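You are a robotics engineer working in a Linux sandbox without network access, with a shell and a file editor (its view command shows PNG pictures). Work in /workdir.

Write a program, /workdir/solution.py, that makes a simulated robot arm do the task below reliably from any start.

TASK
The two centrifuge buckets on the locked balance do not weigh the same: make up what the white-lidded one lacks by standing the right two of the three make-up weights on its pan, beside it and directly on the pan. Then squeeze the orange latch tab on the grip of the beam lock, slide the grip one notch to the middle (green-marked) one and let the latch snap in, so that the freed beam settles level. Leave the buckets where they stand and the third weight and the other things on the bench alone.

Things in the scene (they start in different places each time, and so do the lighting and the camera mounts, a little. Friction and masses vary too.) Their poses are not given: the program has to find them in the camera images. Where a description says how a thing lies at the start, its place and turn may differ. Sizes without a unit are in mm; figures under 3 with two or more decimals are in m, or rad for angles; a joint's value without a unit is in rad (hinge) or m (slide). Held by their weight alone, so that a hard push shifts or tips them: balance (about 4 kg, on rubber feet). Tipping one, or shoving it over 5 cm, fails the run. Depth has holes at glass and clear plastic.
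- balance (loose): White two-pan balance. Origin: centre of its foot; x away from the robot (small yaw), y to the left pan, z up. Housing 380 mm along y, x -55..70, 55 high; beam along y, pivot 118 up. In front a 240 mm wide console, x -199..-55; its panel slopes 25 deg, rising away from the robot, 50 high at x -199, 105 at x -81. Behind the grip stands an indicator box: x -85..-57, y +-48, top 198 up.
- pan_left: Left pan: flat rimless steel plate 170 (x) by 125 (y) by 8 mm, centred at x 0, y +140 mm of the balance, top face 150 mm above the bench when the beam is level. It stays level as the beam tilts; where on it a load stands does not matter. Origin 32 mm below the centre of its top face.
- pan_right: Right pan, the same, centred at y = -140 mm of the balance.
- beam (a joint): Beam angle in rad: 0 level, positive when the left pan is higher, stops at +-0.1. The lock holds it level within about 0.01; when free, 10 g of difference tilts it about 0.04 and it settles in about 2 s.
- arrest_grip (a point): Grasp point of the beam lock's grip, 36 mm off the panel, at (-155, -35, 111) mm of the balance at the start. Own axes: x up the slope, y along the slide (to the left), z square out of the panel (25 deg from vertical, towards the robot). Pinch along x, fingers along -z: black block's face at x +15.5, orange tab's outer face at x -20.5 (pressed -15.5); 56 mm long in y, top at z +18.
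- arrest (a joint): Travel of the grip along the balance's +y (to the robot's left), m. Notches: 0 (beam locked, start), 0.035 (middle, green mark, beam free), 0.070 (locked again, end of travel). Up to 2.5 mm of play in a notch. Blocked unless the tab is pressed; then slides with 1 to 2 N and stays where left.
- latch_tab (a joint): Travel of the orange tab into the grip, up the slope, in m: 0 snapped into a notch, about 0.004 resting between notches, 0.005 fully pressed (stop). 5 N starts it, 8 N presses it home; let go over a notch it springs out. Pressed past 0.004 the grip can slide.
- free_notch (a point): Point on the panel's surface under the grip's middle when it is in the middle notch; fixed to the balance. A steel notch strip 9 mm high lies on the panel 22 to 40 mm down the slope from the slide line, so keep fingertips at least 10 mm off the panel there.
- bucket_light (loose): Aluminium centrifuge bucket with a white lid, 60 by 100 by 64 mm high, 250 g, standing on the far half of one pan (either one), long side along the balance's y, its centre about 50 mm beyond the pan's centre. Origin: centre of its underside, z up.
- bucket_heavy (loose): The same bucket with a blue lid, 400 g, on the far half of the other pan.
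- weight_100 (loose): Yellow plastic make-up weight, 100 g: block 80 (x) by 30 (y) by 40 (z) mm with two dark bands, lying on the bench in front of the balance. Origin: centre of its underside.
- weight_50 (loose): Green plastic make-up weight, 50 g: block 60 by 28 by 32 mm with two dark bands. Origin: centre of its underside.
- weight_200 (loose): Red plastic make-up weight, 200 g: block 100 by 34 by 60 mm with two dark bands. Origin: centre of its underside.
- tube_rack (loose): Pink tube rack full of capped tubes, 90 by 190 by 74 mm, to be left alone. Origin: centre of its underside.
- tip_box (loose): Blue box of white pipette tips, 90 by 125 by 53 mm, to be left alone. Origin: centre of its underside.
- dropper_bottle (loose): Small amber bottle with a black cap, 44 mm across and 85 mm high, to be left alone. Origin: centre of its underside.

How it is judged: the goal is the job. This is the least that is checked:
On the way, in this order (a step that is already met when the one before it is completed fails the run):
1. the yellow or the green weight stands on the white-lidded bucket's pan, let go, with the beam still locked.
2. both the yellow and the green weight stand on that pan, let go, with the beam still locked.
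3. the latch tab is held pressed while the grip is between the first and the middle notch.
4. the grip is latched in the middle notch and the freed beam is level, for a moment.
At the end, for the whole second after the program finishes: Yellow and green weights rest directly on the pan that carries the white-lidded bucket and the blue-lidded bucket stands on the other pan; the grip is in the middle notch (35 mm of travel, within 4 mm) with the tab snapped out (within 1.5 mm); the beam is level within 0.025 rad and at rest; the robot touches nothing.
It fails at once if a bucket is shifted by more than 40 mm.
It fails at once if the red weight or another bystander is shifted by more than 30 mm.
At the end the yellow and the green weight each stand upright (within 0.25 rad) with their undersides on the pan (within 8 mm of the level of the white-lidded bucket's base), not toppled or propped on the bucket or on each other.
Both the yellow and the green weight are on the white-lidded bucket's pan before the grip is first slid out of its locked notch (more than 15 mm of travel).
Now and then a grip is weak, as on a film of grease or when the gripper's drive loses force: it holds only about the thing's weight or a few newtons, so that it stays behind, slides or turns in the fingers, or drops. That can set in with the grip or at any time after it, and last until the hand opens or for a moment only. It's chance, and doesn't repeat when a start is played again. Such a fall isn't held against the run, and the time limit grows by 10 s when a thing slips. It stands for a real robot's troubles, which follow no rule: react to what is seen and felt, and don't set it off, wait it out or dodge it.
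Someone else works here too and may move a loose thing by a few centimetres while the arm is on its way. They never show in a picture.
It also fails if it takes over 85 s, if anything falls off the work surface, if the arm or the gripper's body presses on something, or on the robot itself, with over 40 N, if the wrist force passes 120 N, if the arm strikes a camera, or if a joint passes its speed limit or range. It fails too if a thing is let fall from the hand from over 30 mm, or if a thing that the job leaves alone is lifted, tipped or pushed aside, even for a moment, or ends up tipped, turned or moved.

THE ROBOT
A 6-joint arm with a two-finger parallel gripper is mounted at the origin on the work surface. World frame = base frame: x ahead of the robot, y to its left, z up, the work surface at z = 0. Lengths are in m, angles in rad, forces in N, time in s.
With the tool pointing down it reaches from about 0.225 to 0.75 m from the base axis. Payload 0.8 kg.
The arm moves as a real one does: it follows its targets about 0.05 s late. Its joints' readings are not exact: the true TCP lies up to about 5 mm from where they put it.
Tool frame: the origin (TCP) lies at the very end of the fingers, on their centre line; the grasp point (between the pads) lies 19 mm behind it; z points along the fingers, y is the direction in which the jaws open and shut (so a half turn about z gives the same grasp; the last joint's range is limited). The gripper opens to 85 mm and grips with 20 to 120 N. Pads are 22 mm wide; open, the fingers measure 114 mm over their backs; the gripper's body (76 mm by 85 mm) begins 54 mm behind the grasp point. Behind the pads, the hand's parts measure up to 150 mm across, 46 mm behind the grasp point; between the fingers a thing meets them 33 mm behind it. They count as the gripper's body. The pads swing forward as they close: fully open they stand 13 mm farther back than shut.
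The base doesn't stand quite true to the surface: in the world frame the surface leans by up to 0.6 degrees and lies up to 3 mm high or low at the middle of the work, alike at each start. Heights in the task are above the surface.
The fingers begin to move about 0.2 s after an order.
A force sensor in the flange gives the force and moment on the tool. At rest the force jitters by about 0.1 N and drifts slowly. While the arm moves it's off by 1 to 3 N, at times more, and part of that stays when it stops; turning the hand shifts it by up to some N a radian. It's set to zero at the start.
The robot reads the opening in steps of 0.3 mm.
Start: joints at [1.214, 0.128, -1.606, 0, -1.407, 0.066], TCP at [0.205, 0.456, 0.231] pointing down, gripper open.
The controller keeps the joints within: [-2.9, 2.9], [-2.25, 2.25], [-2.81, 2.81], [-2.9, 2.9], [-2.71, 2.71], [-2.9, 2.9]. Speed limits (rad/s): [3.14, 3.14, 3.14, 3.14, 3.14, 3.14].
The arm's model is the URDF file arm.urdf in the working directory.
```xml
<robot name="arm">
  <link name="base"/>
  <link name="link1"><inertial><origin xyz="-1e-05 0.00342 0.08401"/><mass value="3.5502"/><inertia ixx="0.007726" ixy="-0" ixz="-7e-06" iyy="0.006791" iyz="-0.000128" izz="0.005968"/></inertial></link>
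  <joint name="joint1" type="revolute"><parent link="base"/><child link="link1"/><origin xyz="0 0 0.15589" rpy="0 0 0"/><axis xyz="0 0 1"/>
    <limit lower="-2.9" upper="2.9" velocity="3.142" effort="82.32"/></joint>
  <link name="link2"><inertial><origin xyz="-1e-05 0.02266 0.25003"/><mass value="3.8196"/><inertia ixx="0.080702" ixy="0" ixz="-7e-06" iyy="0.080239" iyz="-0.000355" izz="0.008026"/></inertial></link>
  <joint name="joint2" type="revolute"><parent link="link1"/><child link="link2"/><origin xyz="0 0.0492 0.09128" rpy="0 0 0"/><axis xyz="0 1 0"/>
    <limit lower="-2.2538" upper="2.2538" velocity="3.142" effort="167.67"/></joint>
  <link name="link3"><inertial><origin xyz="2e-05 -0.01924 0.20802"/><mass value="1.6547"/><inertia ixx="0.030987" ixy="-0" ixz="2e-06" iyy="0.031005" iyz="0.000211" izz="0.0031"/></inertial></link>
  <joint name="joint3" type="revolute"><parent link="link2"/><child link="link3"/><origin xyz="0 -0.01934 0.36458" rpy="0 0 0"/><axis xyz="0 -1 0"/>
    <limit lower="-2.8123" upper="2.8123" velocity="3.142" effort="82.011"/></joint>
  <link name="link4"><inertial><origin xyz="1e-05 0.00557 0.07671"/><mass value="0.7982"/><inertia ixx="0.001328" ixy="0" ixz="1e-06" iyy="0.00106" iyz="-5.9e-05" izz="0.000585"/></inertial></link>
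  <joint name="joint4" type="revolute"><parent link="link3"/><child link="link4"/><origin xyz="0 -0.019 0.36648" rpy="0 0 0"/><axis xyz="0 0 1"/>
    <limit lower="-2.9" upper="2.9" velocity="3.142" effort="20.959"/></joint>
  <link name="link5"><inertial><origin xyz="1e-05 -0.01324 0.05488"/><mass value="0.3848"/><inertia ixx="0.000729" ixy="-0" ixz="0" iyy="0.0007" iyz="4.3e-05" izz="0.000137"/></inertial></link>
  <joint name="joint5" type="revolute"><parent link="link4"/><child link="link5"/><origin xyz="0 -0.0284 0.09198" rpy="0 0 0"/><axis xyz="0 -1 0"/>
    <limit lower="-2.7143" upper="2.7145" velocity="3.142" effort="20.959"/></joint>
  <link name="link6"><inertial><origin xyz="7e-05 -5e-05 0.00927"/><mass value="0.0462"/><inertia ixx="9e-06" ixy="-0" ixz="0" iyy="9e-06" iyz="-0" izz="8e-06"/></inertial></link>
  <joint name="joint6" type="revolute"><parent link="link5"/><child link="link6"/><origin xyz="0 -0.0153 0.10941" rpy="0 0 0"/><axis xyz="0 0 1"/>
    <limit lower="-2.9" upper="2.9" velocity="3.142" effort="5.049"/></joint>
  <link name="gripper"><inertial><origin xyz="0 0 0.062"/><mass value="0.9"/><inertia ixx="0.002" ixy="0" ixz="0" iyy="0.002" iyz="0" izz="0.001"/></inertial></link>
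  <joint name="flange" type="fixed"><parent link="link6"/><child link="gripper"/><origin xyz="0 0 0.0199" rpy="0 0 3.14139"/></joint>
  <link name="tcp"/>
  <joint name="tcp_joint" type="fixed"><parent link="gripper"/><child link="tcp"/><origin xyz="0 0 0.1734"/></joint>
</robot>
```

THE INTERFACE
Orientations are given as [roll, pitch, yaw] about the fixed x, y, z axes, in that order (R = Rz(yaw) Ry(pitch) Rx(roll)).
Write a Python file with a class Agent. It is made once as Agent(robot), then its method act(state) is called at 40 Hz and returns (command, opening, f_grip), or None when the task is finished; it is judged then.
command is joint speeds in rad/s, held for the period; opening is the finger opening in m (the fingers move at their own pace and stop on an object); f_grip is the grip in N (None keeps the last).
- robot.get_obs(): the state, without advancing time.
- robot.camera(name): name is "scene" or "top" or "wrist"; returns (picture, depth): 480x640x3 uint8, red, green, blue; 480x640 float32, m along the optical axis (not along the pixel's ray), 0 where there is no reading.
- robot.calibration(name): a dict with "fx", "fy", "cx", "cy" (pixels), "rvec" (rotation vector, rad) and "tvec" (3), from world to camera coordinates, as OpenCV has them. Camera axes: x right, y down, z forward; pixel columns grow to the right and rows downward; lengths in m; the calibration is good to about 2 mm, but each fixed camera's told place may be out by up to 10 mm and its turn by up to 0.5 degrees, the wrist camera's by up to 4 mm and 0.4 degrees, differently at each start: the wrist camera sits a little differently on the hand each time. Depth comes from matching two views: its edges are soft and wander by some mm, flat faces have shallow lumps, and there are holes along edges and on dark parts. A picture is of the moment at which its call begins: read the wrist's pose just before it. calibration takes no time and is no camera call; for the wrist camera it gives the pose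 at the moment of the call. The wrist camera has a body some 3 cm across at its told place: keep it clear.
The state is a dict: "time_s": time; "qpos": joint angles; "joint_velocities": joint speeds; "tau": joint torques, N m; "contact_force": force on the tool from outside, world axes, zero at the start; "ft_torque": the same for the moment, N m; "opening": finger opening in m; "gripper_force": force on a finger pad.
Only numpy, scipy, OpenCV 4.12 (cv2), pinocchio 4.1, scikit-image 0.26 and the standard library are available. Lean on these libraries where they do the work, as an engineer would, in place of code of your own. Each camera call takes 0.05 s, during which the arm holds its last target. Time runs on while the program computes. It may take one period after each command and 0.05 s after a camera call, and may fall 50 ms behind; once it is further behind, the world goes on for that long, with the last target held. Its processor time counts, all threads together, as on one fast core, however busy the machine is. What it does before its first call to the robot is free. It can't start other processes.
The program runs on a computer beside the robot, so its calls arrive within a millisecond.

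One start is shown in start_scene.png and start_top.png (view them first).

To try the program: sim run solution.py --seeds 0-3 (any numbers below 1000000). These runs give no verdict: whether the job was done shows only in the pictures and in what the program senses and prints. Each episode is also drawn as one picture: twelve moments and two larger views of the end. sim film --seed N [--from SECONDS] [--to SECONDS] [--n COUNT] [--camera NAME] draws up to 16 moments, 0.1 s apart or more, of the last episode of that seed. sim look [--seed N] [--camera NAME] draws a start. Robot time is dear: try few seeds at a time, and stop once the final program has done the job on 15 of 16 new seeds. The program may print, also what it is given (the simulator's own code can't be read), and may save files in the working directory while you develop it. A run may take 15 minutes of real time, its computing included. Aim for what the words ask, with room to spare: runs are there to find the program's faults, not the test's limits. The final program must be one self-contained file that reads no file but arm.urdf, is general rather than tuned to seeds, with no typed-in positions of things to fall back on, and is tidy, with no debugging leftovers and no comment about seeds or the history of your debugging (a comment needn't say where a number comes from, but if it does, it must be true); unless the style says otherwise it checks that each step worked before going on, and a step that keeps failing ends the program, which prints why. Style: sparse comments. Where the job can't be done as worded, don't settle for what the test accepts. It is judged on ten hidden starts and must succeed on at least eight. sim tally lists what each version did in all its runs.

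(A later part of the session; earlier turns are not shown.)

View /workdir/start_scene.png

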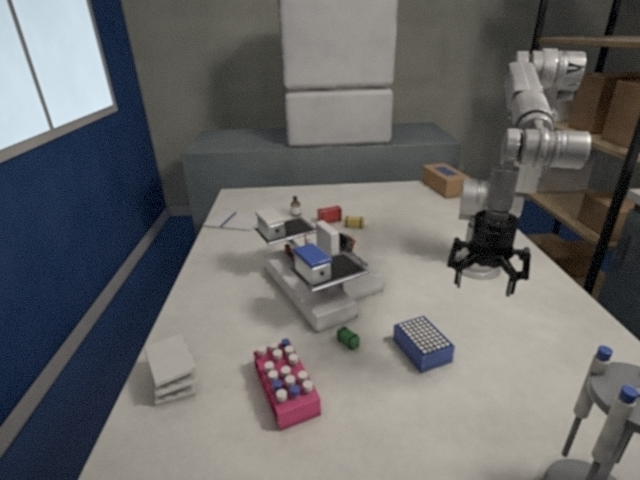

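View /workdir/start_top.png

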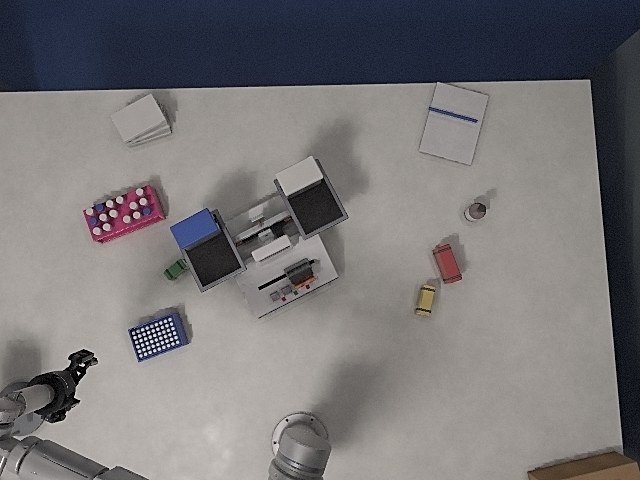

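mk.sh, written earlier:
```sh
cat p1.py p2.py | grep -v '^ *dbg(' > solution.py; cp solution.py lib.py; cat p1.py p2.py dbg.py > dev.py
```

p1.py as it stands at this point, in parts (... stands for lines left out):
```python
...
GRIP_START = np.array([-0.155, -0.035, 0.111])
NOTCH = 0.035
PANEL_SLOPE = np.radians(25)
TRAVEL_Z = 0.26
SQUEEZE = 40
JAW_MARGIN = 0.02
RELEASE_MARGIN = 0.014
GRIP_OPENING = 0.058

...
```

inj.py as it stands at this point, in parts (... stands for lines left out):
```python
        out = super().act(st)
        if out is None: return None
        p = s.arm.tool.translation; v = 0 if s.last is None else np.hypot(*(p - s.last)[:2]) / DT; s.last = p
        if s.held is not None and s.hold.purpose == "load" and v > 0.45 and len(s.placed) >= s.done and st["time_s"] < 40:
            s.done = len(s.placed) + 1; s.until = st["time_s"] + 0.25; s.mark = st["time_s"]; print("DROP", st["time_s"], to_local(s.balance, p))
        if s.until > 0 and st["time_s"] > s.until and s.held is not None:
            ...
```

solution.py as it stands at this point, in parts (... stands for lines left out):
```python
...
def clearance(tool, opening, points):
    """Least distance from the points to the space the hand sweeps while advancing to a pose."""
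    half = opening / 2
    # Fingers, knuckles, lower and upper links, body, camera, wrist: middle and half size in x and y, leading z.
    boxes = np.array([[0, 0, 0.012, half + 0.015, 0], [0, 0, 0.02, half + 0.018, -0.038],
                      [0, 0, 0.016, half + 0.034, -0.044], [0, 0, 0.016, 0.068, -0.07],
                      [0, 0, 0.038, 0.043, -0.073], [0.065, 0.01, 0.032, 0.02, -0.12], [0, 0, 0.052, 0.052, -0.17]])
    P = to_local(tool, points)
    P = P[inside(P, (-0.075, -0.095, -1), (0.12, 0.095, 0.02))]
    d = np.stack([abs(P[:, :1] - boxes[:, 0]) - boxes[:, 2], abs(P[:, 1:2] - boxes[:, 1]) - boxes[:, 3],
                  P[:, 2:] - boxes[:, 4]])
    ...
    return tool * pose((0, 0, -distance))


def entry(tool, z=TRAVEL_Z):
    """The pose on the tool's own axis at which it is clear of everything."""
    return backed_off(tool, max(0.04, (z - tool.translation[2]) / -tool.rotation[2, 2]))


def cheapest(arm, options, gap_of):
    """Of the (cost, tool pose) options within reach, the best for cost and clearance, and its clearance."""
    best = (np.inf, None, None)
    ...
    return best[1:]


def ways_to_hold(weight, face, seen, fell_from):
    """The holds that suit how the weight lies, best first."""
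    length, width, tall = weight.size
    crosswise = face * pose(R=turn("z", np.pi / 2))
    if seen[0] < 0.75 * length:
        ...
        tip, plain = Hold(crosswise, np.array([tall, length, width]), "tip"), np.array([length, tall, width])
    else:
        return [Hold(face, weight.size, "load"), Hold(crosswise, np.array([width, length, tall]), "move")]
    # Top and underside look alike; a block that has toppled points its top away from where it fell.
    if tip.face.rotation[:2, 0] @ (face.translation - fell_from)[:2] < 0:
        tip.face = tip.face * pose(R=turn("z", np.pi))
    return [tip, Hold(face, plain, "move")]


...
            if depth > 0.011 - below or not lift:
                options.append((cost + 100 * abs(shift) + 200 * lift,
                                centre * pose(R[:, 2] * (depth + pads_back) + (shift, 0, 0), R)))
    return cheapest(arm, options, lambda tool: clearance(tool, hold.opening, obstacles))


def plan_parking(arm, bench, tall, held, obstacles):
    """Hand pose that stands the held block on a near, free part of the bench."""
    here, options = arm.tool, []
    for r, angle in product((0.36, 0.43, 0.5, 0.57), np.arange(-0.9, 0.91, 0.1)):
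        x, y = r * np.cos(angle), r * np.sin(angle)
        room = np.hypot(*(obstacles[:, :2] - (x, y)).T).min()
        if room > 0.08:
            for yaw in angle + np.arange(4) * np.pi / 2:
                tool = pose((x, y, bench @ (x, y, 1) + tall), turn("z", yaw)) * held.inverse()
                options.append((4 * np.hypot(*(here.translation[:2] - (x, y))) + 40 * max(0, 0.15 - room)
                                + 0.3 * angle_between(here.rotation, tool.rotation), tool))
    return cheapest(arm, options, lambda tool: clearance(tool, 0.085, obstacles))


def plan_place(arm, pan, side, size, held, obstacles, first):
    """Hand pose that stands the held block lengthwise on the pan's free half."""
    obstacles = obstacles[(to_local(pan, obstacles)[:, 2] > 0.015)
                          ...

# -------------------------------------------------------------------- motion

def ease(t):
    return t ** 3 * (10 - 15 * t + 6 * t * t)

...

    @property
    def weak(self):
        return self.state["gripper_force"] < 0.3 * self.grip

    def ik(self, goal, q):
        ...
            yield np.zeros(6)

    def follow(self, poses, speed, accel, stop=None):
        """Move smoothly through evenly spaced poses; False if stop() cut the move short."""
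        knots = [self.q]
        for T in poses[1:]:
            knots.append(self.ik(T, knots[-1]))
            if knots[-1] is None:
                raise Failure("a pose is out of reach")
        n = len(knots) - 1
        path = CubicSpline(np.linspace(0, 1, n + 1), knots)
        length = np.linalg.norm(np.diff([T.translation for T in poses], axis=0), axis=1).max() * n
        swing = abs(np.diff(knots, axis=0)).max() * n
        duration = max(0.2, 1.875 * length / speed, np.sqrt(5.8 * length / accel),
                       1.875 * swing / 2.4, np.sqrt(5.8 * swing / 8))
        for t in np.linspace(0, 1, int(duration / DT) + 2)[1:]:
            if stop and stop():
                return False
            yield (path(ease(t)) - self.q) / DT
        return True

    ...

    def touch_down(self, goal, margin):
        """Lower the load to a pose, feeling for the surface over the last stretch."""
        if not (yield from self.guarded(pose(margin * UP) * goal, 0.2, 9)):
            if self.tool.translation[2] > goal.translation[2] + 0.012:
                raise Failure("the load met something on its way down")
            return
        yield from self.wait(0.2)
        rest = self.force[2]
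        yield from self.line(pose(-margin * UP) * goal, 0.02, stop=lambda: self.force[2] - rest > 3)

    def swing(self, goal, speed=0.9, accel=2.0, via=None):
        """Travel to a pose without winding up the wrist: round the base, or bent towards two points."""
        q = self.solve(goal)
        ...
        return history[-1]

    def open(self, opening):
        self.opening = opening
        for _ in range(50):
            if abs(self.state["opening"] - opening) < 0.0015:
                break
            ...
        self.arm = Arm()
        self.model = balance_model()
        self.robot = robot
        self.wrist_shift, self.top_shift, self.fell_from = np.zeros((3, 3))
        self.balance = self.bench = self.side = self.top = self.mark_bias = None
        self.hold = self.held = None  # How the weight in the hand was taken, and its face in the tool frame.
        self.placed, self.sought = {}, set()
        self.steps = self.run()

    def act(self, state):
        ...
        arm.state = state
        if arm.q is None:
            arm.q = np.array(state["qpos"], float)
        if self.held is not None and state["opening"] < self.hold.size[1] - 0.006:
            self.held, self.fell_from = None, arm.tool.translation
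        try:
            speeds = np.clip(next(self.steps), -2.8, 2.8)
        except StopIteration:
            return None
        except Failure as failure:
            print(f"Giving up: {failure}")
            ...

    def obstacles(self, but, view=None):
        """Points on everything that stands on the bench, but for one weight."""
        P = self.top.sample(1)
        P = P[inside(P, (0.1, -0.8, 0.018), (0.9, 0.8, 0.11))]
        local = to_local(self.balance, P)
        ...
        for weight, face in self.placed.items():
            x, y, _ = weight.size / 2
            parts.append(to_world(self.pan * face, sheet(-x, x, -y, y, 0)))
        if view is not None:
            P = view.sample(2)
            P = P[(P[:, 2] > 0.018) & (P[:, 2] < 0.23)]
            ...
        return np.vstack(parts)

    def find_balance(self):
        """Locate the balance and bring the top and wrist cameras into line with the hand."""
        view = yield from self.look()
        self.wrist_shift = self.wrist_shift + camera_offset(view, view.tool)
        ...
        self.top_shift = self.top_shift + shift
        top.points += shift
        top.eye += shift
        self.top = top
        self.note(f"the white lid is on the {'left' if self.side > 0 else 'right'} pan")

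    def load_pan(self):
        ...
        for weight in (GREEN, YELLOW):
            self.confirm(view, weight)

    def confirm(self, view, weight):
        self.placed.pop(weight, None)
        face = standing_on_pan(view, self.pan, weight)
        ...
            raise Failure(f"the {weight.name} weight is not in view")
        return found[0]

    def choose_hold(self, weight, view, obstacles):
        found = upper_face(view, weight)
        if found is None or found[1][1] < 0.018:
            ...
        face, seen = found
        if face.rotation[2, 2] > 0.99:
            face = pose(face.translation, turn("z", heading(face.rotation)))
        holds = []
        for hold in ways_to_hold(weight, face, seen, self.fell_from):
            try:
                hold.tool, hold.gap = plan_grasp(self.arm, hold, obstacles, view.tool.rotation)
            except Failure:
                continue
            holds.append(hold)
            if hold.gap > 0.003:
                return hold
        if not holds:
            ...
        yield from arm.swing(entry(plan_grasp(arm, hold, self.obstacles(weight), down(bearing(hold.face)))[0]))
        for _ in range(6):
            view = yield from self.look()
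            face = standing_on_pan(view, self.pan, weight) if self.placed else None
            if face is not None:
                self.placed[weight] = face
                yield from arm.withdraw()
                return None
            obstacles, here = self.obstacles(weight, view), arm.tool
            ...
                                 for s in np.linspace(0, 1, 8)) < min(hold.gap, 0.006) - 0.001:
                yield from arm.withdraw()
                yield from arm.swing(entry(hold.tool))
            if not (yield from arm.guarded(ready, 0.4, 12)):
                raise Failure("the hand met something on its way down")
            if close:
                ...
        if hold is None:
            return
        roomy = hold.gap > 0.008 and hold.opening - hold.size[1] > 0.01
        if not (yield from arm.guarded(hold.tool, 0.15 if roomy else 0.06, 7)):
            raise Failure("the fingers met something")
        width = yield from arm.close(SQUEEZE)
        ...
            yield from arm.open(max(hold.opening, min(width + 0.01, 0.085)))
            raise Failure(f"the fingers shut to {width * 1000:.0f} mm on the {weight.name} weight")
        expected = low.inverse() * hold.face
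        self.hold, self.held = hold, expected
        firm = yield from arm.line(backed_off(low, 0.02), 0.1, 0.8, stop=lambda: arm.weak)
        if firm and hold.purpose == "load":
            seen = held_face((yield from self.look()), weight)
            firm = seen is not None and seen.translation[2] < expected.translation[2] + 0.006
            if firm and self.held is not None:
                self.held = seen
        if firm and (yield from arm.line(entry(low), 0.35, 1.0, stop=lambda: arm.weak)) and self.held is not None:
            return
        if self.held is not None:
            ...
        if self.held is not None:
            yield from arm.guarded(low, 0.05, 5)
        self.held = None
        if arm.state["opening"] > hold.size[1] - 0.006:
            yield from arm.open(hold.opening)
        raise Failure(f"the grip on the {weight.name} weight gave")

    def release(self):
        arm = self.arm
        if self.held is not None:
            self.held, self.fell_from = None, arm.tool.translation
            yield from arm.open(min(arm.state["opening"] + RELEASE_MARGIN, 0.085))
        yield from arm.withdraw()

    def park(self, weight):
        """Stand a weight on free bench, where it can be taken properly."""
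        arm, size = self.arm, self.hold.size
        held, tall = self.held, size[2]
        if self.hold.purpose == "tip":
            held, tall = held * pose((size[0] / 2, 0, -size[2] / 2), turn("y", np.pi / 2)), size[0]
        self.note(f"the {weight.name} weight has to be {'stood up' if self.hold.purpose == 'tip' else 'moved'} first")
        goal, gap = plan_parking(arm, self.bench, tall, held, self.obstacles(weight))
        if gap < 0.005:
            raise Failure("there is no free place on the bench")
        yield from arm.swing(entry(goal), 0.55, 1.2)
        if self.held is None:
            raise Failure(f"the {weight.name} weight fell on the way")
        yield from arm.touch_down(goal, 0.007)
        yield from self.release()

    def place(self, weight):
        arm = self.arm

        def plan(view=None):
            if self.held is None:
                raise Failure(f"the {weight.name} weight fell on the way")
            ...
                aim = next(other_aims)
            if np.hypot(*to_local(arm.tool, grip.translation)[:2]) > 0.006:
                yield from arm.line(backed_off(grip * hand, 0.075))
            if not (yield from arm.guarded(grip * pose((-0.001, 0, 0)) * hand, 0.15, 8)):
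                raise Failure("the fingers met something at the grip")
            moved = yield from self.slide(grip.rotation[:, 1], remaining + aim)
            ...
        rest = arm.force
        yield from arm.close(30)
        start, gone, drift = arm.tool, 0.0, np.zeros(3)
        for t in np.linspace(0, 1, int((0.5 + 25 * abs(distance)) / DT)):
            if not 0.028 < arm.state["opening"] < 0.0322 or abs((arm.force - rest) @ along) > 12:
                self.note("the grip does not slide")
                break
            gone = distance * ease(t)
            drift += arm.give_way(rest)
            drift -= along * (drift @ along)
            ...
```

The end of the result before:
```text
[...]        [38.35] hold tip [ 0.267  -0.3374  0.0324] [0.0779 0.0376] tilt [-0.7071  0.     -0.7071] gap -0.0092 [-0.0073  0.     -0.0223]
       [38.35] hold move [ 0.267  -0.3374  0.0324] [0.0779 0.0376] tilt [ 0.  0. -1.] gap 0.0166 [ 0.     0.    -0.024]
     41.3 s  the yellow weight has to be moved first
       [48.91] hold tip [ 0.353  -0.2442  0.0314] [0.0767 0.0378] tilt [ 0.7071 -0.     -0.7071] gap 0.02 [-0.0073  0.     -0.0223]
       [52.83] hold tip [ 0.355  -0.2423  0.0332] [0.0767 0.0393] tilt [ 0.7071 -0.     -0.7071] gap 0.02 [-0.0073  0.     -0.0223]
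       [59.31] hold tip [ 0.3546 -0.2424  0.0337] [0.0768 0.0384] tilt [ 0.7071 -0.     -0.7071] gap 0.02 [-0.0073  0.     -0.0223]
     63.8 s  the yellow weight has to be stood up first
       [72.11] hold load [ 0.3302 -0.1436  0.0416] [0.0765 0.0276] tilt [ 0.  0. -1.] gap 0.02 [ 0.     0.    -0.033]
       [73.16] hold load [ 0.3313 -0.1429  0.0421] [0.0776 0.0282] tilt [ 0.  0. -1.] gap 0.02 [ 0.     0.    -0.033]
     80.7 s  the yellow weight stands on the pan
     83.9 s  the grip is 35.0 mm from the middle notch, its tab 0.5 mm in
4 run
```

```bash
cd /workdir; grep -A4 '5.02\] hold' o.txt | cut -c1-200; sim film --seed 8 --from 23.9 --to 25.0 --n 12 --camera top; sim film --seed 8 --from 48 --to 72 --n 16 --camera wrist
```

```text
       [5.02] hold load [ 0.4554 -0.3728  0.0328] [0.0588 0.0266] tilt [ 0.  0. -1.] gap 0.02 [ 0.      0.     -0.0248]
       [6.32] width 0.0274 [ 7.1795  9.8674 -0.6486] 41.7204
      7.6 s  loading the pan: the grip on the green weight gave
       [9.43] hold load [ 0.4543 -0.3713  0.0328] [0.0558 0.0253] tilt [ 0.2571  0.     -0.9664] gap 0.02 [-0.0015  0.     -0.0218]
       [10.50] hold load [ 0.4549 -0.3722  0.033 ] [0.0571 0.027 ] tilt [ 0.2571  0.     -0.9664] gap 0.02 [-0.0015  0.     -0.0218]
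picture: /workdir/pics/part_0_8.png
picture: /workdir/pics/part_1_8.png
```

View /workdir/pics/part_0_8.png

View /workdir/pics/part_1_8.png

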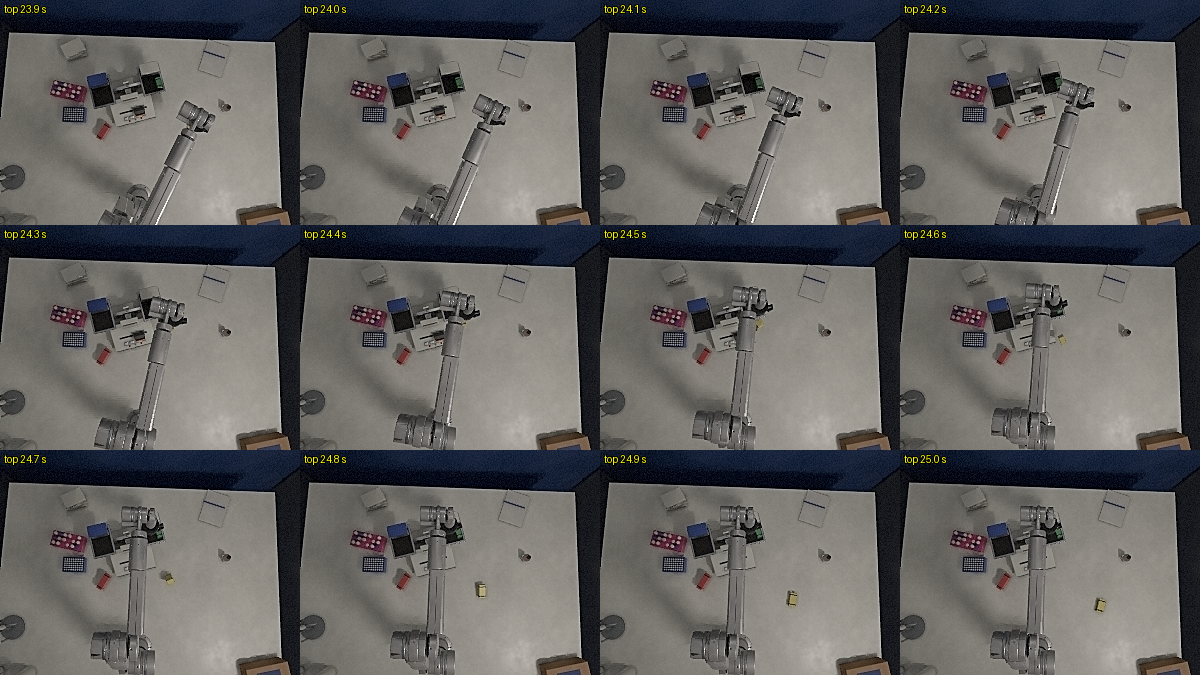

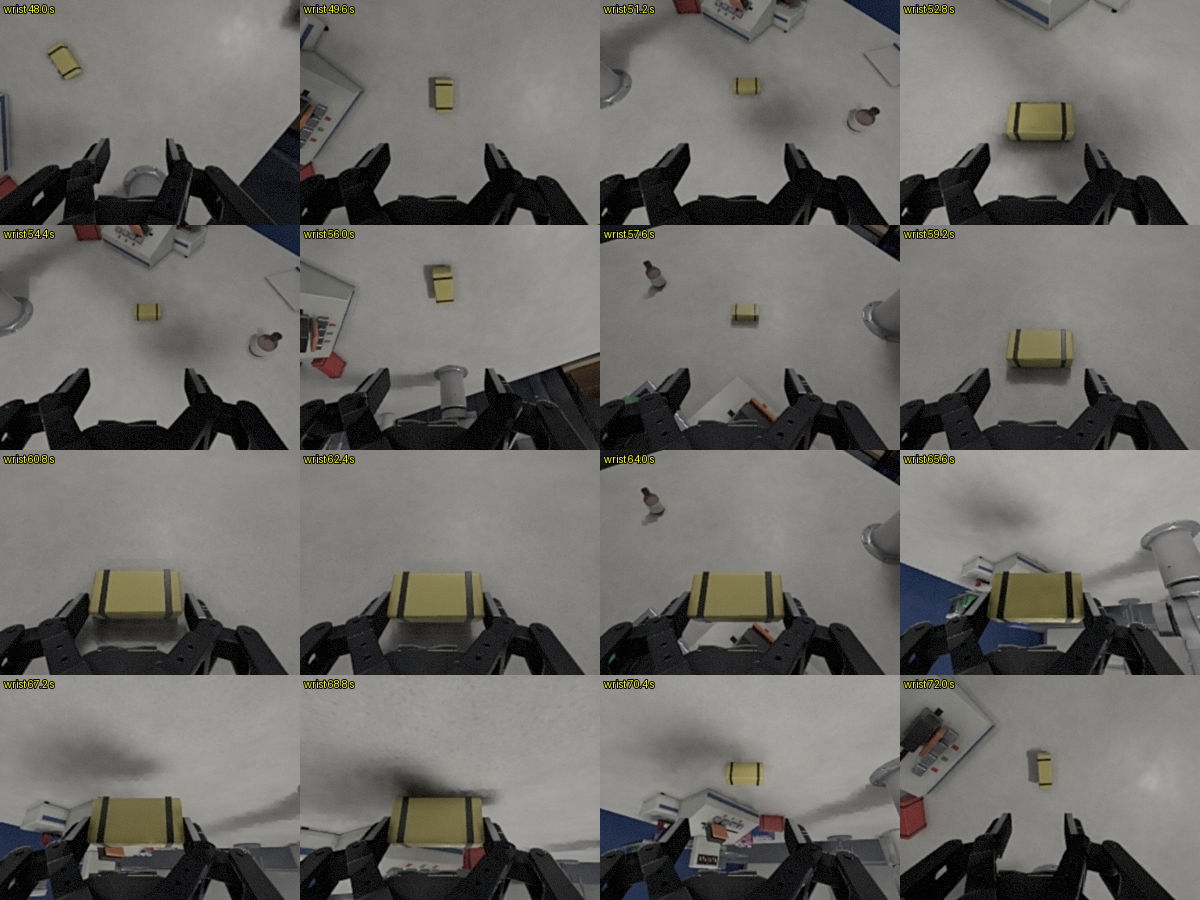

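```bash
cd /workdir; python3 - <<'E'
s=open('p2.py').read()
def rep(a,b,n=1):
    global s
    assert s.count(a)>=1,a
    s=s.replace(a,b)
def between(a,b,new):
    global s
    i=s.index(a);j=s.index(b,i);s=s[:i]+new+s[j:]
rep('''    # Fingers, knuckles, lower and upper links, body, camera, wrist: middle and half size in x and y, leading z.''','''    # Fingers, knuckles, two links, body, camera, flange, wrist: middle and half size in x and y, leading z.''')
rep('''[0.065, 0.01, 0.032, 0.02, -0.12], [0, 0, 0.052, 0.052, -0.17]])''','''[0.065, 0.01, 0.032, 0.02, -0.12],
                      [0, 0, 0.052, 0.052, -0.17], [0, 0, 0.09, 0.09, -0.25]])''')
rep("(-0.075, -0.095, -1), (0.12, 0.095, 0.02)","(-0.11, -0.11, -1), (0.12, 0.11, 0.02)")
between("def entry(","def cheapest",'''def leaning(tool):
    return tool.rotation[2, 2] > -0.76


def entry(tool, z=TRAVEL_Z):
    """The pose clear of everything: back along the tool's axis, or straight up if it leans far over."""
    rise = max(0.04, z - tool.translation[2])
    return pose(rise * UP) * tool if leaning(tool) else backed_off(tool, rise / -tool.rotation[2, 2])


def way_clearance(tool, opening, points):
    """Clearance on the whole way in from the entry pose."""
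    rises = np.arange(0, 0.2, 0.025) if leaning(tool) else (0,)
    return min(clearance(pose(rise * UP) * tool, opening, points) for rise in rises)


''')
rep("lambda tool: clearance(tool, hold.opening, obstacles)","lambda tool: way_clearance(tool, hold.opening, obstacles)")
between("def ways_to_hold","    length, width, tall",'''def ways_to_hold(weight, face, seen, underside):
    """The holds that suit how the weight lies, best first; if toppled, its underside faces that point."""
''')
between("    # Top and underside look alike","    return [tip",'''    if tip.face.rotation[:2, 0] @ (face.translation - underside)[:2] < 0:
        tip.face = tip.face * pose(R=turn("z", np.pi))
''')
between("def plan_parking","def plan_place",'''def plan_parking(arm, bench, tall, held, obstacles):
    """Hand pose that stands the held block on a near, free part of the bench."""
    here, options = arm.tool, []
    for r, angle in product((0.38, 0.44, 0.5, 0.56), np.arange(-1.2, 1.01, 0.1)):
        x, y = r * np.cos(angle), r * np.sin(angle)
        room = np.hypot(*(obstacles[:, :2] - (x, y)).T).min()
        if room > 0.08:
            for yaw in angle + np.arange(8) * np.pi / 4:
                tool = pose((x, y, bench @ (x, y, 1) + tall), turn("z", yaw)) * held.inverse()
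                options.append((4 * np.hypot(*(here.translation[:2] - (x, y))) + 30 * max(0, 0.2 - room)
                                + 0.4 * angle_between(here.rotation, tool.rotation), tool))
    return cheapest(arm, options, lambda tool: way_clearance(tool, 0.085, obstacles))


''')
between("def ease(t)","class Arm",'''def progress(cruise, ramp):
    """Share of the way done after each period, for a move this long at full speed, eased in and out."""
    if cruise < ramp:
        cruise = ramp = np.sqrt(cruise * ramp)
    t = np.linspace(0, cruise + ramp, max(6, int((cruise + ramp) / DT)) + 2)[1:-1]
    speed = 1 - np.cos(np.pi * np.minimum(np.minimum(t, t[::-1]) / ramp, 1))
    return np.cumsum(speed) / speed.sum()


''')
between("        n = len(knots) - 1","            if stop and stop()",'''        length = np.linalg.norm(np.diff([T.translation for T in poses], axis=0), axis=1)
        turned = abs(np.diff(knots, axis=0)).max(1)
        times = np.maximum(length / speed, turned / JOINT_SPEED) + 1e-6
        ramp = np.pi / 2 * max((length / times).max() / accel, (turned / times).max() / JOINT_ACCEL, 0.05)
        path = CubicSpline(np.r_[0, np.cumsum(times)] / times.sum(), knots)
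        for share in progress(times.sum(), ramp):
''')
rep("path(ease(t))","path(share)")
rep("Move smoothly through evenly spaced poses","Move smoothly through the poses")
rep("""        for t in np.linspace(0, 1, int((0.5 + 25 * abs(distance)) / DT)):""","""        for share in progress(abs(distance) / 0.035 + 0.01, 0.3):""")
rep("distance * ease(t)","distance * share")
rep("goal, 0.2, 9)","goal, 0.14, 9)")
rep("goal, 0.02, stop","goal, 0.015, stop")
rep("0.15 if roomy else 0.06, 7","0.1 if roomy else 0.05, 7")
rep("* hand, 0.15, 8)","* hand, 0.1, 8)")
rep("arm.guarded(ready, 0.4, 12)","arm.guarded(ready, 0.3, 12)")
rep("0.55, 1.2)","CARRY_SPEED, 1.0)");rep("0.6, 1.2","CARRY_SPEED, 1.0")
rep("entry(low), 0.35, 1.0","entry(low), 0.3, 1.0")
rep("speed=0.9, accel=2.0, via","speed=0.75, accel=2.0, via")
rep('''        return self.state["gripper_force"] < 0.3 * self.grip''','''        return self.state["gripper_force"] < 0.3 * SQUEEZE''')
between("        self.wrist_shift, self.top_shift","        self.steps =",'''        self.wrist_shift, self.top_shift, self.underside = np.zeros((3, 3))
        self.balance = self.bench = self.side = self.clutter = self.mark_bias = None
        self.hold = self.held = None  # How the weight in the hand was taken, and its face in the tool frame.
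        self.faces = {}  # Upper faces of the weights whose places are known.
        self.placed = set()
''')
between('''        if self.held is not None and state["opening"]''',"        try:",'''        if self.held is not None and state["opening"] < self.hold.size[1] - 0.006:
            # Top and underside look alike; a block that topples turns its underside to where it fell from.
            self.held, self.underside = None, arm.tool.translation
        if self.held is not None and arm.weak:
            arm.grip = 2.5 * SQUEEZE
''')
between("        P = self.top.sample(1)","        if view is not None:",'''        parts = [self.clutter, to_world(self.balance, self.model)]
        for weight, face in self.faces.items():
            x, y, _ = weight.size / 2
            if weight is not but:
                parts.append(to_world(face, sheet(-x, x, -y, y, 0)))
''')
rep('''        self.top = top
''','''        P = top.sample(1)
        P = P[inside(P, (0.1, -0.8, 0.018), (0.9, 0.8, 0.11))]
        local = to_local(self.balance, P)
        P = P[~inside(local, (-0.21, -0.13, -1), (0, 0.13, 1)) & ~inside(local, (-0.065, -0.2, -1), (0.08, 0.2, 1))]
        for weight in (GREEN, YELLOW):
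            found = spot_weight(top, weight)
            if found is not None:
                self.faces[weight] = found[0]
                P = P[~inside(abs(to_local(found[0], P)), -1, (*(found[1] / 2 + 0.008), 0.05))]
        self.clutter = thin(P, 0.006)
''')
rep('"""Locate the balance and bring the top and wrist cameras into line with the hand."""','"""Locate the balance and all round it, and bring the cameras into line with the hand."""')
between("    def confirm(","    def choose_hold(",'''    def on_pan(self, view, weight):
        """Whether a weight stands on the pan, which is then put on record."""
        face = standing_on_pan(view, self.pan, weight)
        if face is not None:
            self.faces[weight] = self.pan * face
            self.placed.add(weight)
        return face is not None

    def confirm(self, view, weight):
        self.placed.discard(weight)
        self.faces.pop(weight, None)
        if not self.on_pan(view, weight):
            raise Failure(f"the {weight.name} weight does not stand on the pan")

    def locate(self, weight):
        """Rough frame of a weight's upper face, from memory or else from the fixed cameras."""
        if weight in self.faces:
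            return self.faces.pop(weight)
        yield from self.arm.wait(0.4)
        found = spot_weight(self.fixed_view(), weight)
        if found is None or found[1][0] < 0.8 * weight.size[0]:
            aside = np.copysign(1.1, bearing(self.arm.tool))
            yield from self.arm.swing(pose(R=turn("z", aside)) * pose((0.3, 0, 0.3), down(0)))
            yield from self.arm.wait(0.1)
            found = spot_weight(self.fixed_view(), weight) or spot_weight(self.fixed_view("scene"), weight)
        if found is None:
            raise Failure(f"the {weight.name} weight is not in view")
        return found[0]

''')
rep("""        holds = []
        for hold in ways_to_hold(weight, face, seen, self.fell_from):
""","""        ways, holds = ways_to_hold(weight, face, seen, self.underside), []
        if ways[0].purpose == "tip":
            self.underside = ways[0].face.act(np.array([-1.0, 0, 0]))
        for hold in ways:
""")
rep("if hold.gap > 0.003:",'if hold.gap > (0.01 if hold.purpose == "tip" else 0.003):')
rep("""            face = standing_on_pan(view, self.pan, weight) if self.placed else None
            if face is not None:
                self.placed[weight] = face
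""","""            if self.placed and self.on_pan(view, weight):
""")
rep("""        if arm.state["opening"] > hold.size[1] - 0.006:
""","""        if arm.state["opening"] > hold.size[1] - 0.006:
            self.faces[weight] = hold.face
""")
rep("""        self.hold, self.held = hold, expected
""","""        self.hold, self.held = hold, expected
""")
between("    def release(","    def place(",'''    def release(self):
        arm = self.arm
        if self.held is not None:
            self.held = None
            yield from arm.open(min(arm.state["opening"] + RELEASE_MARGIN, 0.085))
        yield from arm.withdraw()

    def park(self, weight):
        """Stand a weight on free bench, where it can be taken properly."""
        arm, hold = self.arm, self.hold
        held, tall = self.held, hold.size[2]
        if hold.purpose == "tip":
            held, tall = held * pose((hold.size[0] / 2, 0, -tall / 2), turn("y", np.pi / 2)), hold.size[0]
        self.note(f"the {weight.name} weight has to be {'stood up' if hold.purpose == 'tip' else 'moved'} first")
        goal, gap = plan_parking(arm, self.bench, tall, held, self.obstacles(weight))
        if gap < 0.005:
            raise Failure("there is no free place on the bench")
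        yield from arm.swing(entry(goal), CARRY_SPEED, 1.0)
        if self.held is None:
            raise Failure(f"the {weight.name} weight fell on the way")
        yield from arm.touch_down(goal, 0.007)
        if self.held is not None:
            self.faces[weight] = goal * held
            self.underside = goal.act(to_local(hold.tool, self.underside))
        yield from self.release()

''')
rep("""        self.opening = opening
        for _ in range(50):""","""        self.opening, self.grip = opening, SQUEEZE
        for _ in range(50):""")
open('p2.py','w').write(s)
s=open('p1.py').read()
rep("TRAVEL_Z = 0.26\n","\nTRAVEL_Z = 0.26\nCARRY_SPEED = 0.33\n")
rep("- 0.04\n\nPAN_HALF","- 0.04\nJOINT_SPEED = 2.2\nJOINT_ACCEL = 8.0\n\nPAN_HALF")
open('p1.py','w').write(s)
E
sh mk.sh; sed -i 's/v > 0.45 and len(s.placed) >= s.done and st\["time_s"\] < 40/v > 0.25 and s.done < 1 and len(s.placed) == WHICH/; s/s.fell_from/s.underside/' inj.py; sed -i 's/93/84/' dbg.py; sh mk.sh
cat > inj2.py <<'E'

# Topple test: the first chosen weight is rolled onto its side with the program's own tipping move.
_B = Agent
class Agent(_B):
    def load_pan(s):
        if not hasattr(s, "w"):
            s.w = GREEN if s.side > 0 else YELLOW
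            global ways_to_hold
            orig = ways_to_hold
            def fake(w, face, seen, u):
                t = Hold(face * pose(R=turn("z", np.pi / 2)), w.size[[1, 0, 2]], "tip")
                if t.face.rotation[:2, 0] @ (face.translation - u)[:2] < 0: t.face = t.face * pose(R=turn("z", np.pi))
                return [t, Hold(face, w.size, "move")]
            ways_to_hold = fake
            while True:
                yield from s.pick(s.w); p = s.hold.purpose
                yield from s.park(s.w)
                if p == "tip": break
            ways_to_hold = orig; s.faces.pop(s.w); s.note("TOPPLED")
        yield from super().load_pan()
E
(cat dev.py; echo WHICH=1; cat inj.py) > devi.py; cat dev.py inj2.py > devj.py
F='standing\|drawn\|width\|touch\|expected\|to_mark\|held'
sim run devi.py --seeds 7-9 > o.txt; grep -v "$F" o.txt | cut -c1-200;  sim run devj.py --seeds 9-10 > o2.txt; grep -v "$F" o2.txt | cut -c1-200
```

```text
seed 7: ran (34.23 s, 1.08 s of it while the program computed)
  peaks (forces smoothed over 0.04 s; joint_speed as a share of its limit): {'wrist_N': 8.33, 'joint_speed': 0.68}
  printed:
      2.4 s  the white lid is on the left pan
       [3.65] hold load [ 0.4633 -0.3227  0.0321] [0.0571 0.0261] tilt [ 0.  0. -1.] gap 0.02 [ 0.      0.     -0.0248]
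       [4.72] hold load [ 0.4644 -0.3235  0.0327] [0.0587 0.0262] tilt [ 0.  0. -1.] gap 0.02 [ 0.      0.     -0.0248]
     12.9 s  the green weight stands on the pan
       [14.50] hold load [0.4535 0.1831 0.0414] [0.0767 0.0271] tilt [ 0.  0. -1.] gap 0.02 [ 0.     0.    -0.033]
       [15.60] hold load [0.4534 0.1841 0.042 ] [0.0779 0.0281] tilt [ 0.  0. -1.] gap 0.02 [ 0.     0.    -0.033]
     22.8 s  the yellow weight stands on the pan
     25.8 s  the grip is 35.0 mm from the middle notch, its tab 0.4 mm in
     30.1 s  the grip is -1.2 mm from the middle notch, its tab 0.3 mm in
     32.8 s  done: the beam is free and rests at 0.001 rad
    /workdir/data/run_18338_828.pkl
seed 8: ran (63.88 s, 0.85 s of it while the program computed)
  peaks (forces smoothed over 0.04 s; joint_speed as a share of its limit): {'wrist_N': 13.8, 'joint_speed': 0.7}; upsets: ['weight_100 was moved 16 mm at 4.5 s']
  printed:
      2.3 s  the white lid is on the right pan
       [3.81] hold load [ 0.4541 -0.3718  0.0325] [0.0577 0.0265] tilt [ 0.  0. -1.] gap 0.02 [ 0.      0.     -0.0248]
       [4.88] hold load [ 0.4551 -0.3729  0.0328] [0.0587 0.0265] tilt [ 0.  0. -1.] gap 0.02 [ 0.      0.     -0.0248]
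     11.9 s  the green weight stands on the pan
       [13.16] hold load [ 0.3802 -0.2661  0.0411] [0.0757 0.0278] tilt [ 0.  0. -1.] gap 0.02 [ 0.     0.    -0.033]
       [14.28] hold load [ 0.3815 -0.2657  0.0416] [0.078  0.0282] tilt [ 0.  0. -1.] gap 0.02 [ 0.     0.    -0.033]
    DROP 17.7083 [-0.2935 -0.2618  0.2577]
     19.0 s  loading the pan: the yellow weight fell on the way
       [21.16] hold move [ 0.5611 -0.3152  0.0298] [0.0766 0.0368] tilt [ 0.  0. -1.] gap 0.02 [ 0.     0.    -0.024]
       [22.53] hold move [ 0.5626 -0.3156  0.0299] [0.0777 0.0379] tilt [ 0.  0. -1.] gap 0.02 [ 0.     0.    -0.024]
     25.4 s  the yellow weight has to be moved first
       [30.68] hold tip [ 0.4103 -0.2822  0.0309] [0.0769 0.0381] tilt [ 0.7071 -0.     -0.7071] gap 0.0179 [-0.0073 -0.     -0.0223]
       [33.61] hold tip [ 0.4152 -0.2814  0.0335] [0.0767 0.0387] tilt [ 0.7071 -0.     -0.7071] gap 0.018 [-0.0073  0.     -0.0223]
     36.8 s  the yellow weight has to be stood up first
       [43.18] hold load [ 0.4108 -0.2857  0.0408] [0.0757 0.0289] tilt [ 0.  0. -1.] gap 0.02 [ 0.     0.    -0.033]
       [45.41] hold load [ 0.4103 -0.2864  0.0413] [0.078  0.0282] tilt [ 0.  0. -1.] gap 0.02 [ 0.     0.    -0.033]
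     52.6 s  the yellow weight stands on the pan
     55.6 s  the grip is 35.0 mm from the middle notch, its tab 0.5 mm in
     59.9 s  the grip is -1.9 mm from the middle notch, its tab 0.5 mm in
     62.5 s  done: the beam is free and rests at -0.001 rad
    /workdir/data/run_18370_912.pkl
seed 9: ran (36.56 s, 1.41 s of it while the program computed)
  peaks (forces smoothed over 0.04 s; joint_speed as a share of its limit): {'wrist_N': 4.87, 'joint_speed': 0.67}; upsets: ['weight_100 was moved 22 mm at 14.6 s']
  printed:
      2.4 s  the white lid is on the right pan
       [3.83] hold load [0.4322 0.1914 0.034 ] [0.0576 0.0255] tilt [ 0.  0. -1.] gap 0.02 [ 0.      0.     -0.0248]
       [4.96] hold load [0.432  0.1918 0.0345] [0.0585 0.0265] tilt [ 0.  0. -1.] gap 0.02 [ 0.      0.     -0.0248]
     13.1 s  the green weight stands on the pan
       [14.13] hold load [ 0.3685 -0.2923  0.0411] [0.0761 0.0272] tilt [ 0.  0. -1.] gap 0.0155 [ 0.     0.    -0.033]
       [15.26] hold load [ 0.3495 -0.3032  0.0418] [0.0782 0.0281] tilt [ 0.  0. -1.] gap 0.014 [ 0.     0.    -0.033]
       [15.71] hold load [ 0.3494 -0.3033  0.0418] [0.0775 0.0282] tilt [ 0.  0. -1.] gap 0.0146 [ 0.     0.    -0.033]
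    DROP 19.1333 [-0.1958 -0.1914  0.2564]
     20.1 s  loading the pan: the yellow weight fell on the way
       [23.52] hold tip [ 0.4448 -0.2337  0.0809] [0.038  0.0304] tilt [ 0.7071 -0.     -0.7071] gap -0.011 [-0.0037 -0.     -0.0437]
       [23.52] hold move [ 0.4448 -0.2337  0.0809] [0.038  0.0304] tilt [ 0.2571  0.     -0.9664] gap -0.0111 [ 0.0033  0.     -0.0525]
     23.5 s  loading the pan: there is no room to grasp the yellow weight
       [26.38] hold tip [ 0.4453 -0.2336  0.0808] [0.0391 0.0304] tilt [ 0.7071 -0.     -0.7071] gap -0.0117 [-0.0037  0.     -0.0437]
       [26.38] hold move [ 0.4453 -0.2336  0.0808] [0.0391 0.0304] tilt [ 0.  0. -1.] gap -0.0106 [ 0.     0.    -0.047]
     26.4 s  loading the pan: there is no room to grasp the yellow weight
       [29.27] hold tip [ 0.4448 -0.2335  0.0807] [0.0388 0.0303] tilt [ 0.7071 -0.     -0.7071] gap -0.0113 [-0.0037  0.     -0.0437]
       [29.27] hold move [ 0.4448 -0.2335  0.0807] [0.0388 0.0303] tilt [ 0.  0. -1.] gap -0.0111 [ 0.     0.    -0.047]
     29.3 s  loading the pan: there is no room to grasp the yellow weight
       [32.16] hold tip [ 0.4452 -0.2334  0.0807] [0.039  0.0305] tilt [ 0.7071 -0.     -0.7071] gap -0.0114 [-0.0037 -0.     -0.0437]
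       [32.16] hold move [ 0.4452 -0.2334  0.0807] [0.039  0.0305] tilt [ 0.2571  0.     -0.9664] gap -0.0109 [ 0.0033  0.     -0.0525]
     32.2 s  loading the pan: there is no room to grasp the yellow weight
       [35.13] hold tip [ 0.4452 -0.2334  0.0807] [0.038  0.0313] tilt [ 0.7071 -0.     -0.7071] gap -0.0114 [-0.0037  0.     -0.0437]
       [35.13] hold move [ 0.4452 -0.2334  0.0807] [0.038  0.0313] tilt [ 0.  0. -1.] gap -0.0105 [ 0.     0.    -0.047]
     35.1 s  loading the pan: there is no room to grasp the yellow weight
    Giving up: loading the pan failed 6 times, last because there is no room to grasp the yellow weight
    /workdir/data/run_18343_820.pkl
3 run
seed 9: ran (69.63 s, 0.57 s of it while the program computed)
  peaks (forces smoothed over 0.04 s; joint_speed as a share of its limit): {'wrist_N': 26.34, 'joint_speed': 0.7}; upsets: ['weight_100 was moved 22 mm at 3.8 s']
  printed:
      2.2 s  the white lid is on the right pan
       [3.33] hold tip [ 0.3685 -0.2924  0.0411] [0.0755 0.0274] tilt [ 0.7071 -0.     -0.7071] gap -0.0123 [-0.0073  0.     -0.0273]
       [3.33] hold move [ 0.3685 -0.2924  0.0411] [0.0755 0.0274] tilt [ 0.  0. -1.] gap 0.0134 [ 0.     0.    -0.033]
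       [4.42] hold tip [ 0.3498 -0.3032  0.0418] [0.0778 0.0283] tilt [-0.7071  0.     -0.7071] gap -0.0135 [-0.0073  0.     -0.0273]
       [4.42] hold move [ 0.3498 -0.3032  0.0418] [0.0778 0.0283] tilt [ 0.  0. -1.] gap 0.0137 [ 0.     0.    -0.033]
       [4.88] hold tip [ 0.3494 -0.3033  0.0418] [0.0775 0.028 ] tilt [-0.7071  0.     -0.7071] gap -0.0134 [-0.0073  0.     -0.0273]
       [4.88] hold move [ 0.3494 -0.3033  0.0418] [0.0775 0.028 ] tilt [ 0.  0. -1.] gap 0.0138 [ 0.     0.    -0.033]
      7.8 s  the yellow weight has to be moved first
       [13.35] hold tip [ 0.1733 -0.3379  0.0426] [0.0748 0.0279] tilt [-0.7071  0.     -0.7071] gap 0.02 [-0.0073  0.     -0.0273]
       [16.15] hold tip [ 0.1746 -0.3483  0.0451] [0.0732 0.0347] tilt [-0.7071  0.     -0.7071] gap 0.02 [-0.0073 -0.     -0.0273]
     19.9 s  the yellow weight has to be stood up first
     23.9 s  TOPPLED
       [25.68] hold load [0.4324 0.1914 0.0339] [0.0572 0.0254] tilt [ 0.  0. -1.] gap 0.02 [ 0.      0.     -0.0248]
       [26.77] hold load [0.432  0.1919 0.0345] [0.0582 0.0262] tilt [ 0.  0. -1.] gap 0.02 [ 0.      0.     -0.0248]
     35.0 s  the green weight stands on the pan
       [36.79] hold tip [ 0.1668 -0.342   0.0326] [0.0763 0.0372] tilt [-0.7071  0.     -0.7071] gap 0.02 [-0.0073  0.     -0.0223]
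       [39.54] hold tip [ 0.1756 -0.3439  0.0353] [0.0748 0.0458] tilt [-0.7071  0.     -0.7071] gap 0.02 [-0.0073 -0.     -0.0223]
     43.0 s  the yellow weight has to be stood up first
       [48.24] hold load [ 0.1714 -0.3409  0.0427] [0.0763 0.0281] tilt [ 0.  0. -1.] gap 0.02 [ 0.     0.    -0.033]
       [50.49] hold load [ 0.1706 -0.3378  0.0433] [0.0775 0.0282] tilt [ 0.  0. -1.] gap 0.02 [ 0.     0.    -0.033]
     58.2 s  the yellow weight stands on the pan
     61.3 s  the grip is 35.0 mm from the middle notch, its tab 0.4 mm in
     65.6 s  the grip is -1.2 mm from the middle notch, its tab 0.5 mm in
     68.2 s  done: the beam is free and rests at -0.001 rad
    /workdir/data/run_18474_17.pkl
seed 10: ran (67.13 s, 0.82 s of it while the program computed)
  peaks (forces smoothed over 0.04 s; joint_speed as a share of its limit): {'wrist_N': 17.49, 'joint_speed': 0.71}
  printed:
      2.2 s  the white lid is on the left pan
       [3.66] hold move [ 0.4679 -0.472   0.0302] [0.0573 0.0266] tilt [ 0.  0. -1.] gap 0.02 [ 0.      0.     -0.0248]
       [4.76] hold move [ 0.468  -0.4721  0.0302] [0.0583 0.0266] tilt [ 0.  0. -1.] gap 0.02 [ 0.      0.     -0.0248]
      7.6 s  the green weight has to be moved first
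       [12.83] hold tip [ 0.3026 -0.471   0.0316] [0.0562 0.0259] tilt [ 0.7071 -0.     -0.7071] gap 0.02 [-0.0026  0.     -0.0186]
       [15.68] hold tip [ 0.3041 -0.4716  0.0346] [0.0571 0.0267] tilt [ 0.7071 -0.     -0.7071] gap 0.02 [-0.0026  0.     -0.0186]
     18.5 s  the green weight has to be stood up first
     23.1 s  TOPPLED
       [24.61] hold tip [ 0.2996 -0.4737  0.0277] [0.0569 0.0306] tilt [-0.7071  0.     -0.7071] gap 0.02 [-0.0026  0.     -0.0166]
       [27.38] hold tip [ 0.306  -0.476   0.0302] [0.0555 0.0388] tilt [-0.7071  0.     -0.7071] gap 0.02 [-0.0026  0.     -0.0166]
     30.4 s  the green weight has to be stood up first
       [35.68] hold load [ 0.3009 -0.4717  0.0317] [0.0563 0.0261] tilt [ 0.  0. -1.] gap 0.02 [ 0.      0.     -0.0248]
       [37.91] hold load [ 0.3004 -0.4707  0.0317] [0.0586 0.0263] tilt [ 0.  0. -1.] gap 0.02 [ 0.      0.     -0.0248]
     46.3 s  the green weight stands on the pan
       [47.56] hold load [0.3976 0.2283 0.0403] [0.0766 0.0273] tilt [ 0.  0. -1.] gap 0.02 [ 0.     0.    -0.033]
       [48.68] hold load [0.3972 0.2281 0.0404] [0.0773 0.028 ] tilt [ 0.  0. -1.] gap 0.02 [ 0.     0.    -0.033]
     55.7 s  the yellow weight stands on the pan
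     58.7 s  the grip is 35.0 mm from the middle notch, its tab 0.6 mm in
     63.0 s  the grip is -1.5 mm from the middle notch, its tab 0.7 mm in
     65.6 s  done: the beam is free and rests at 0.001 rad
    /workdir/data/run_18458_208.pkl
2 run
```

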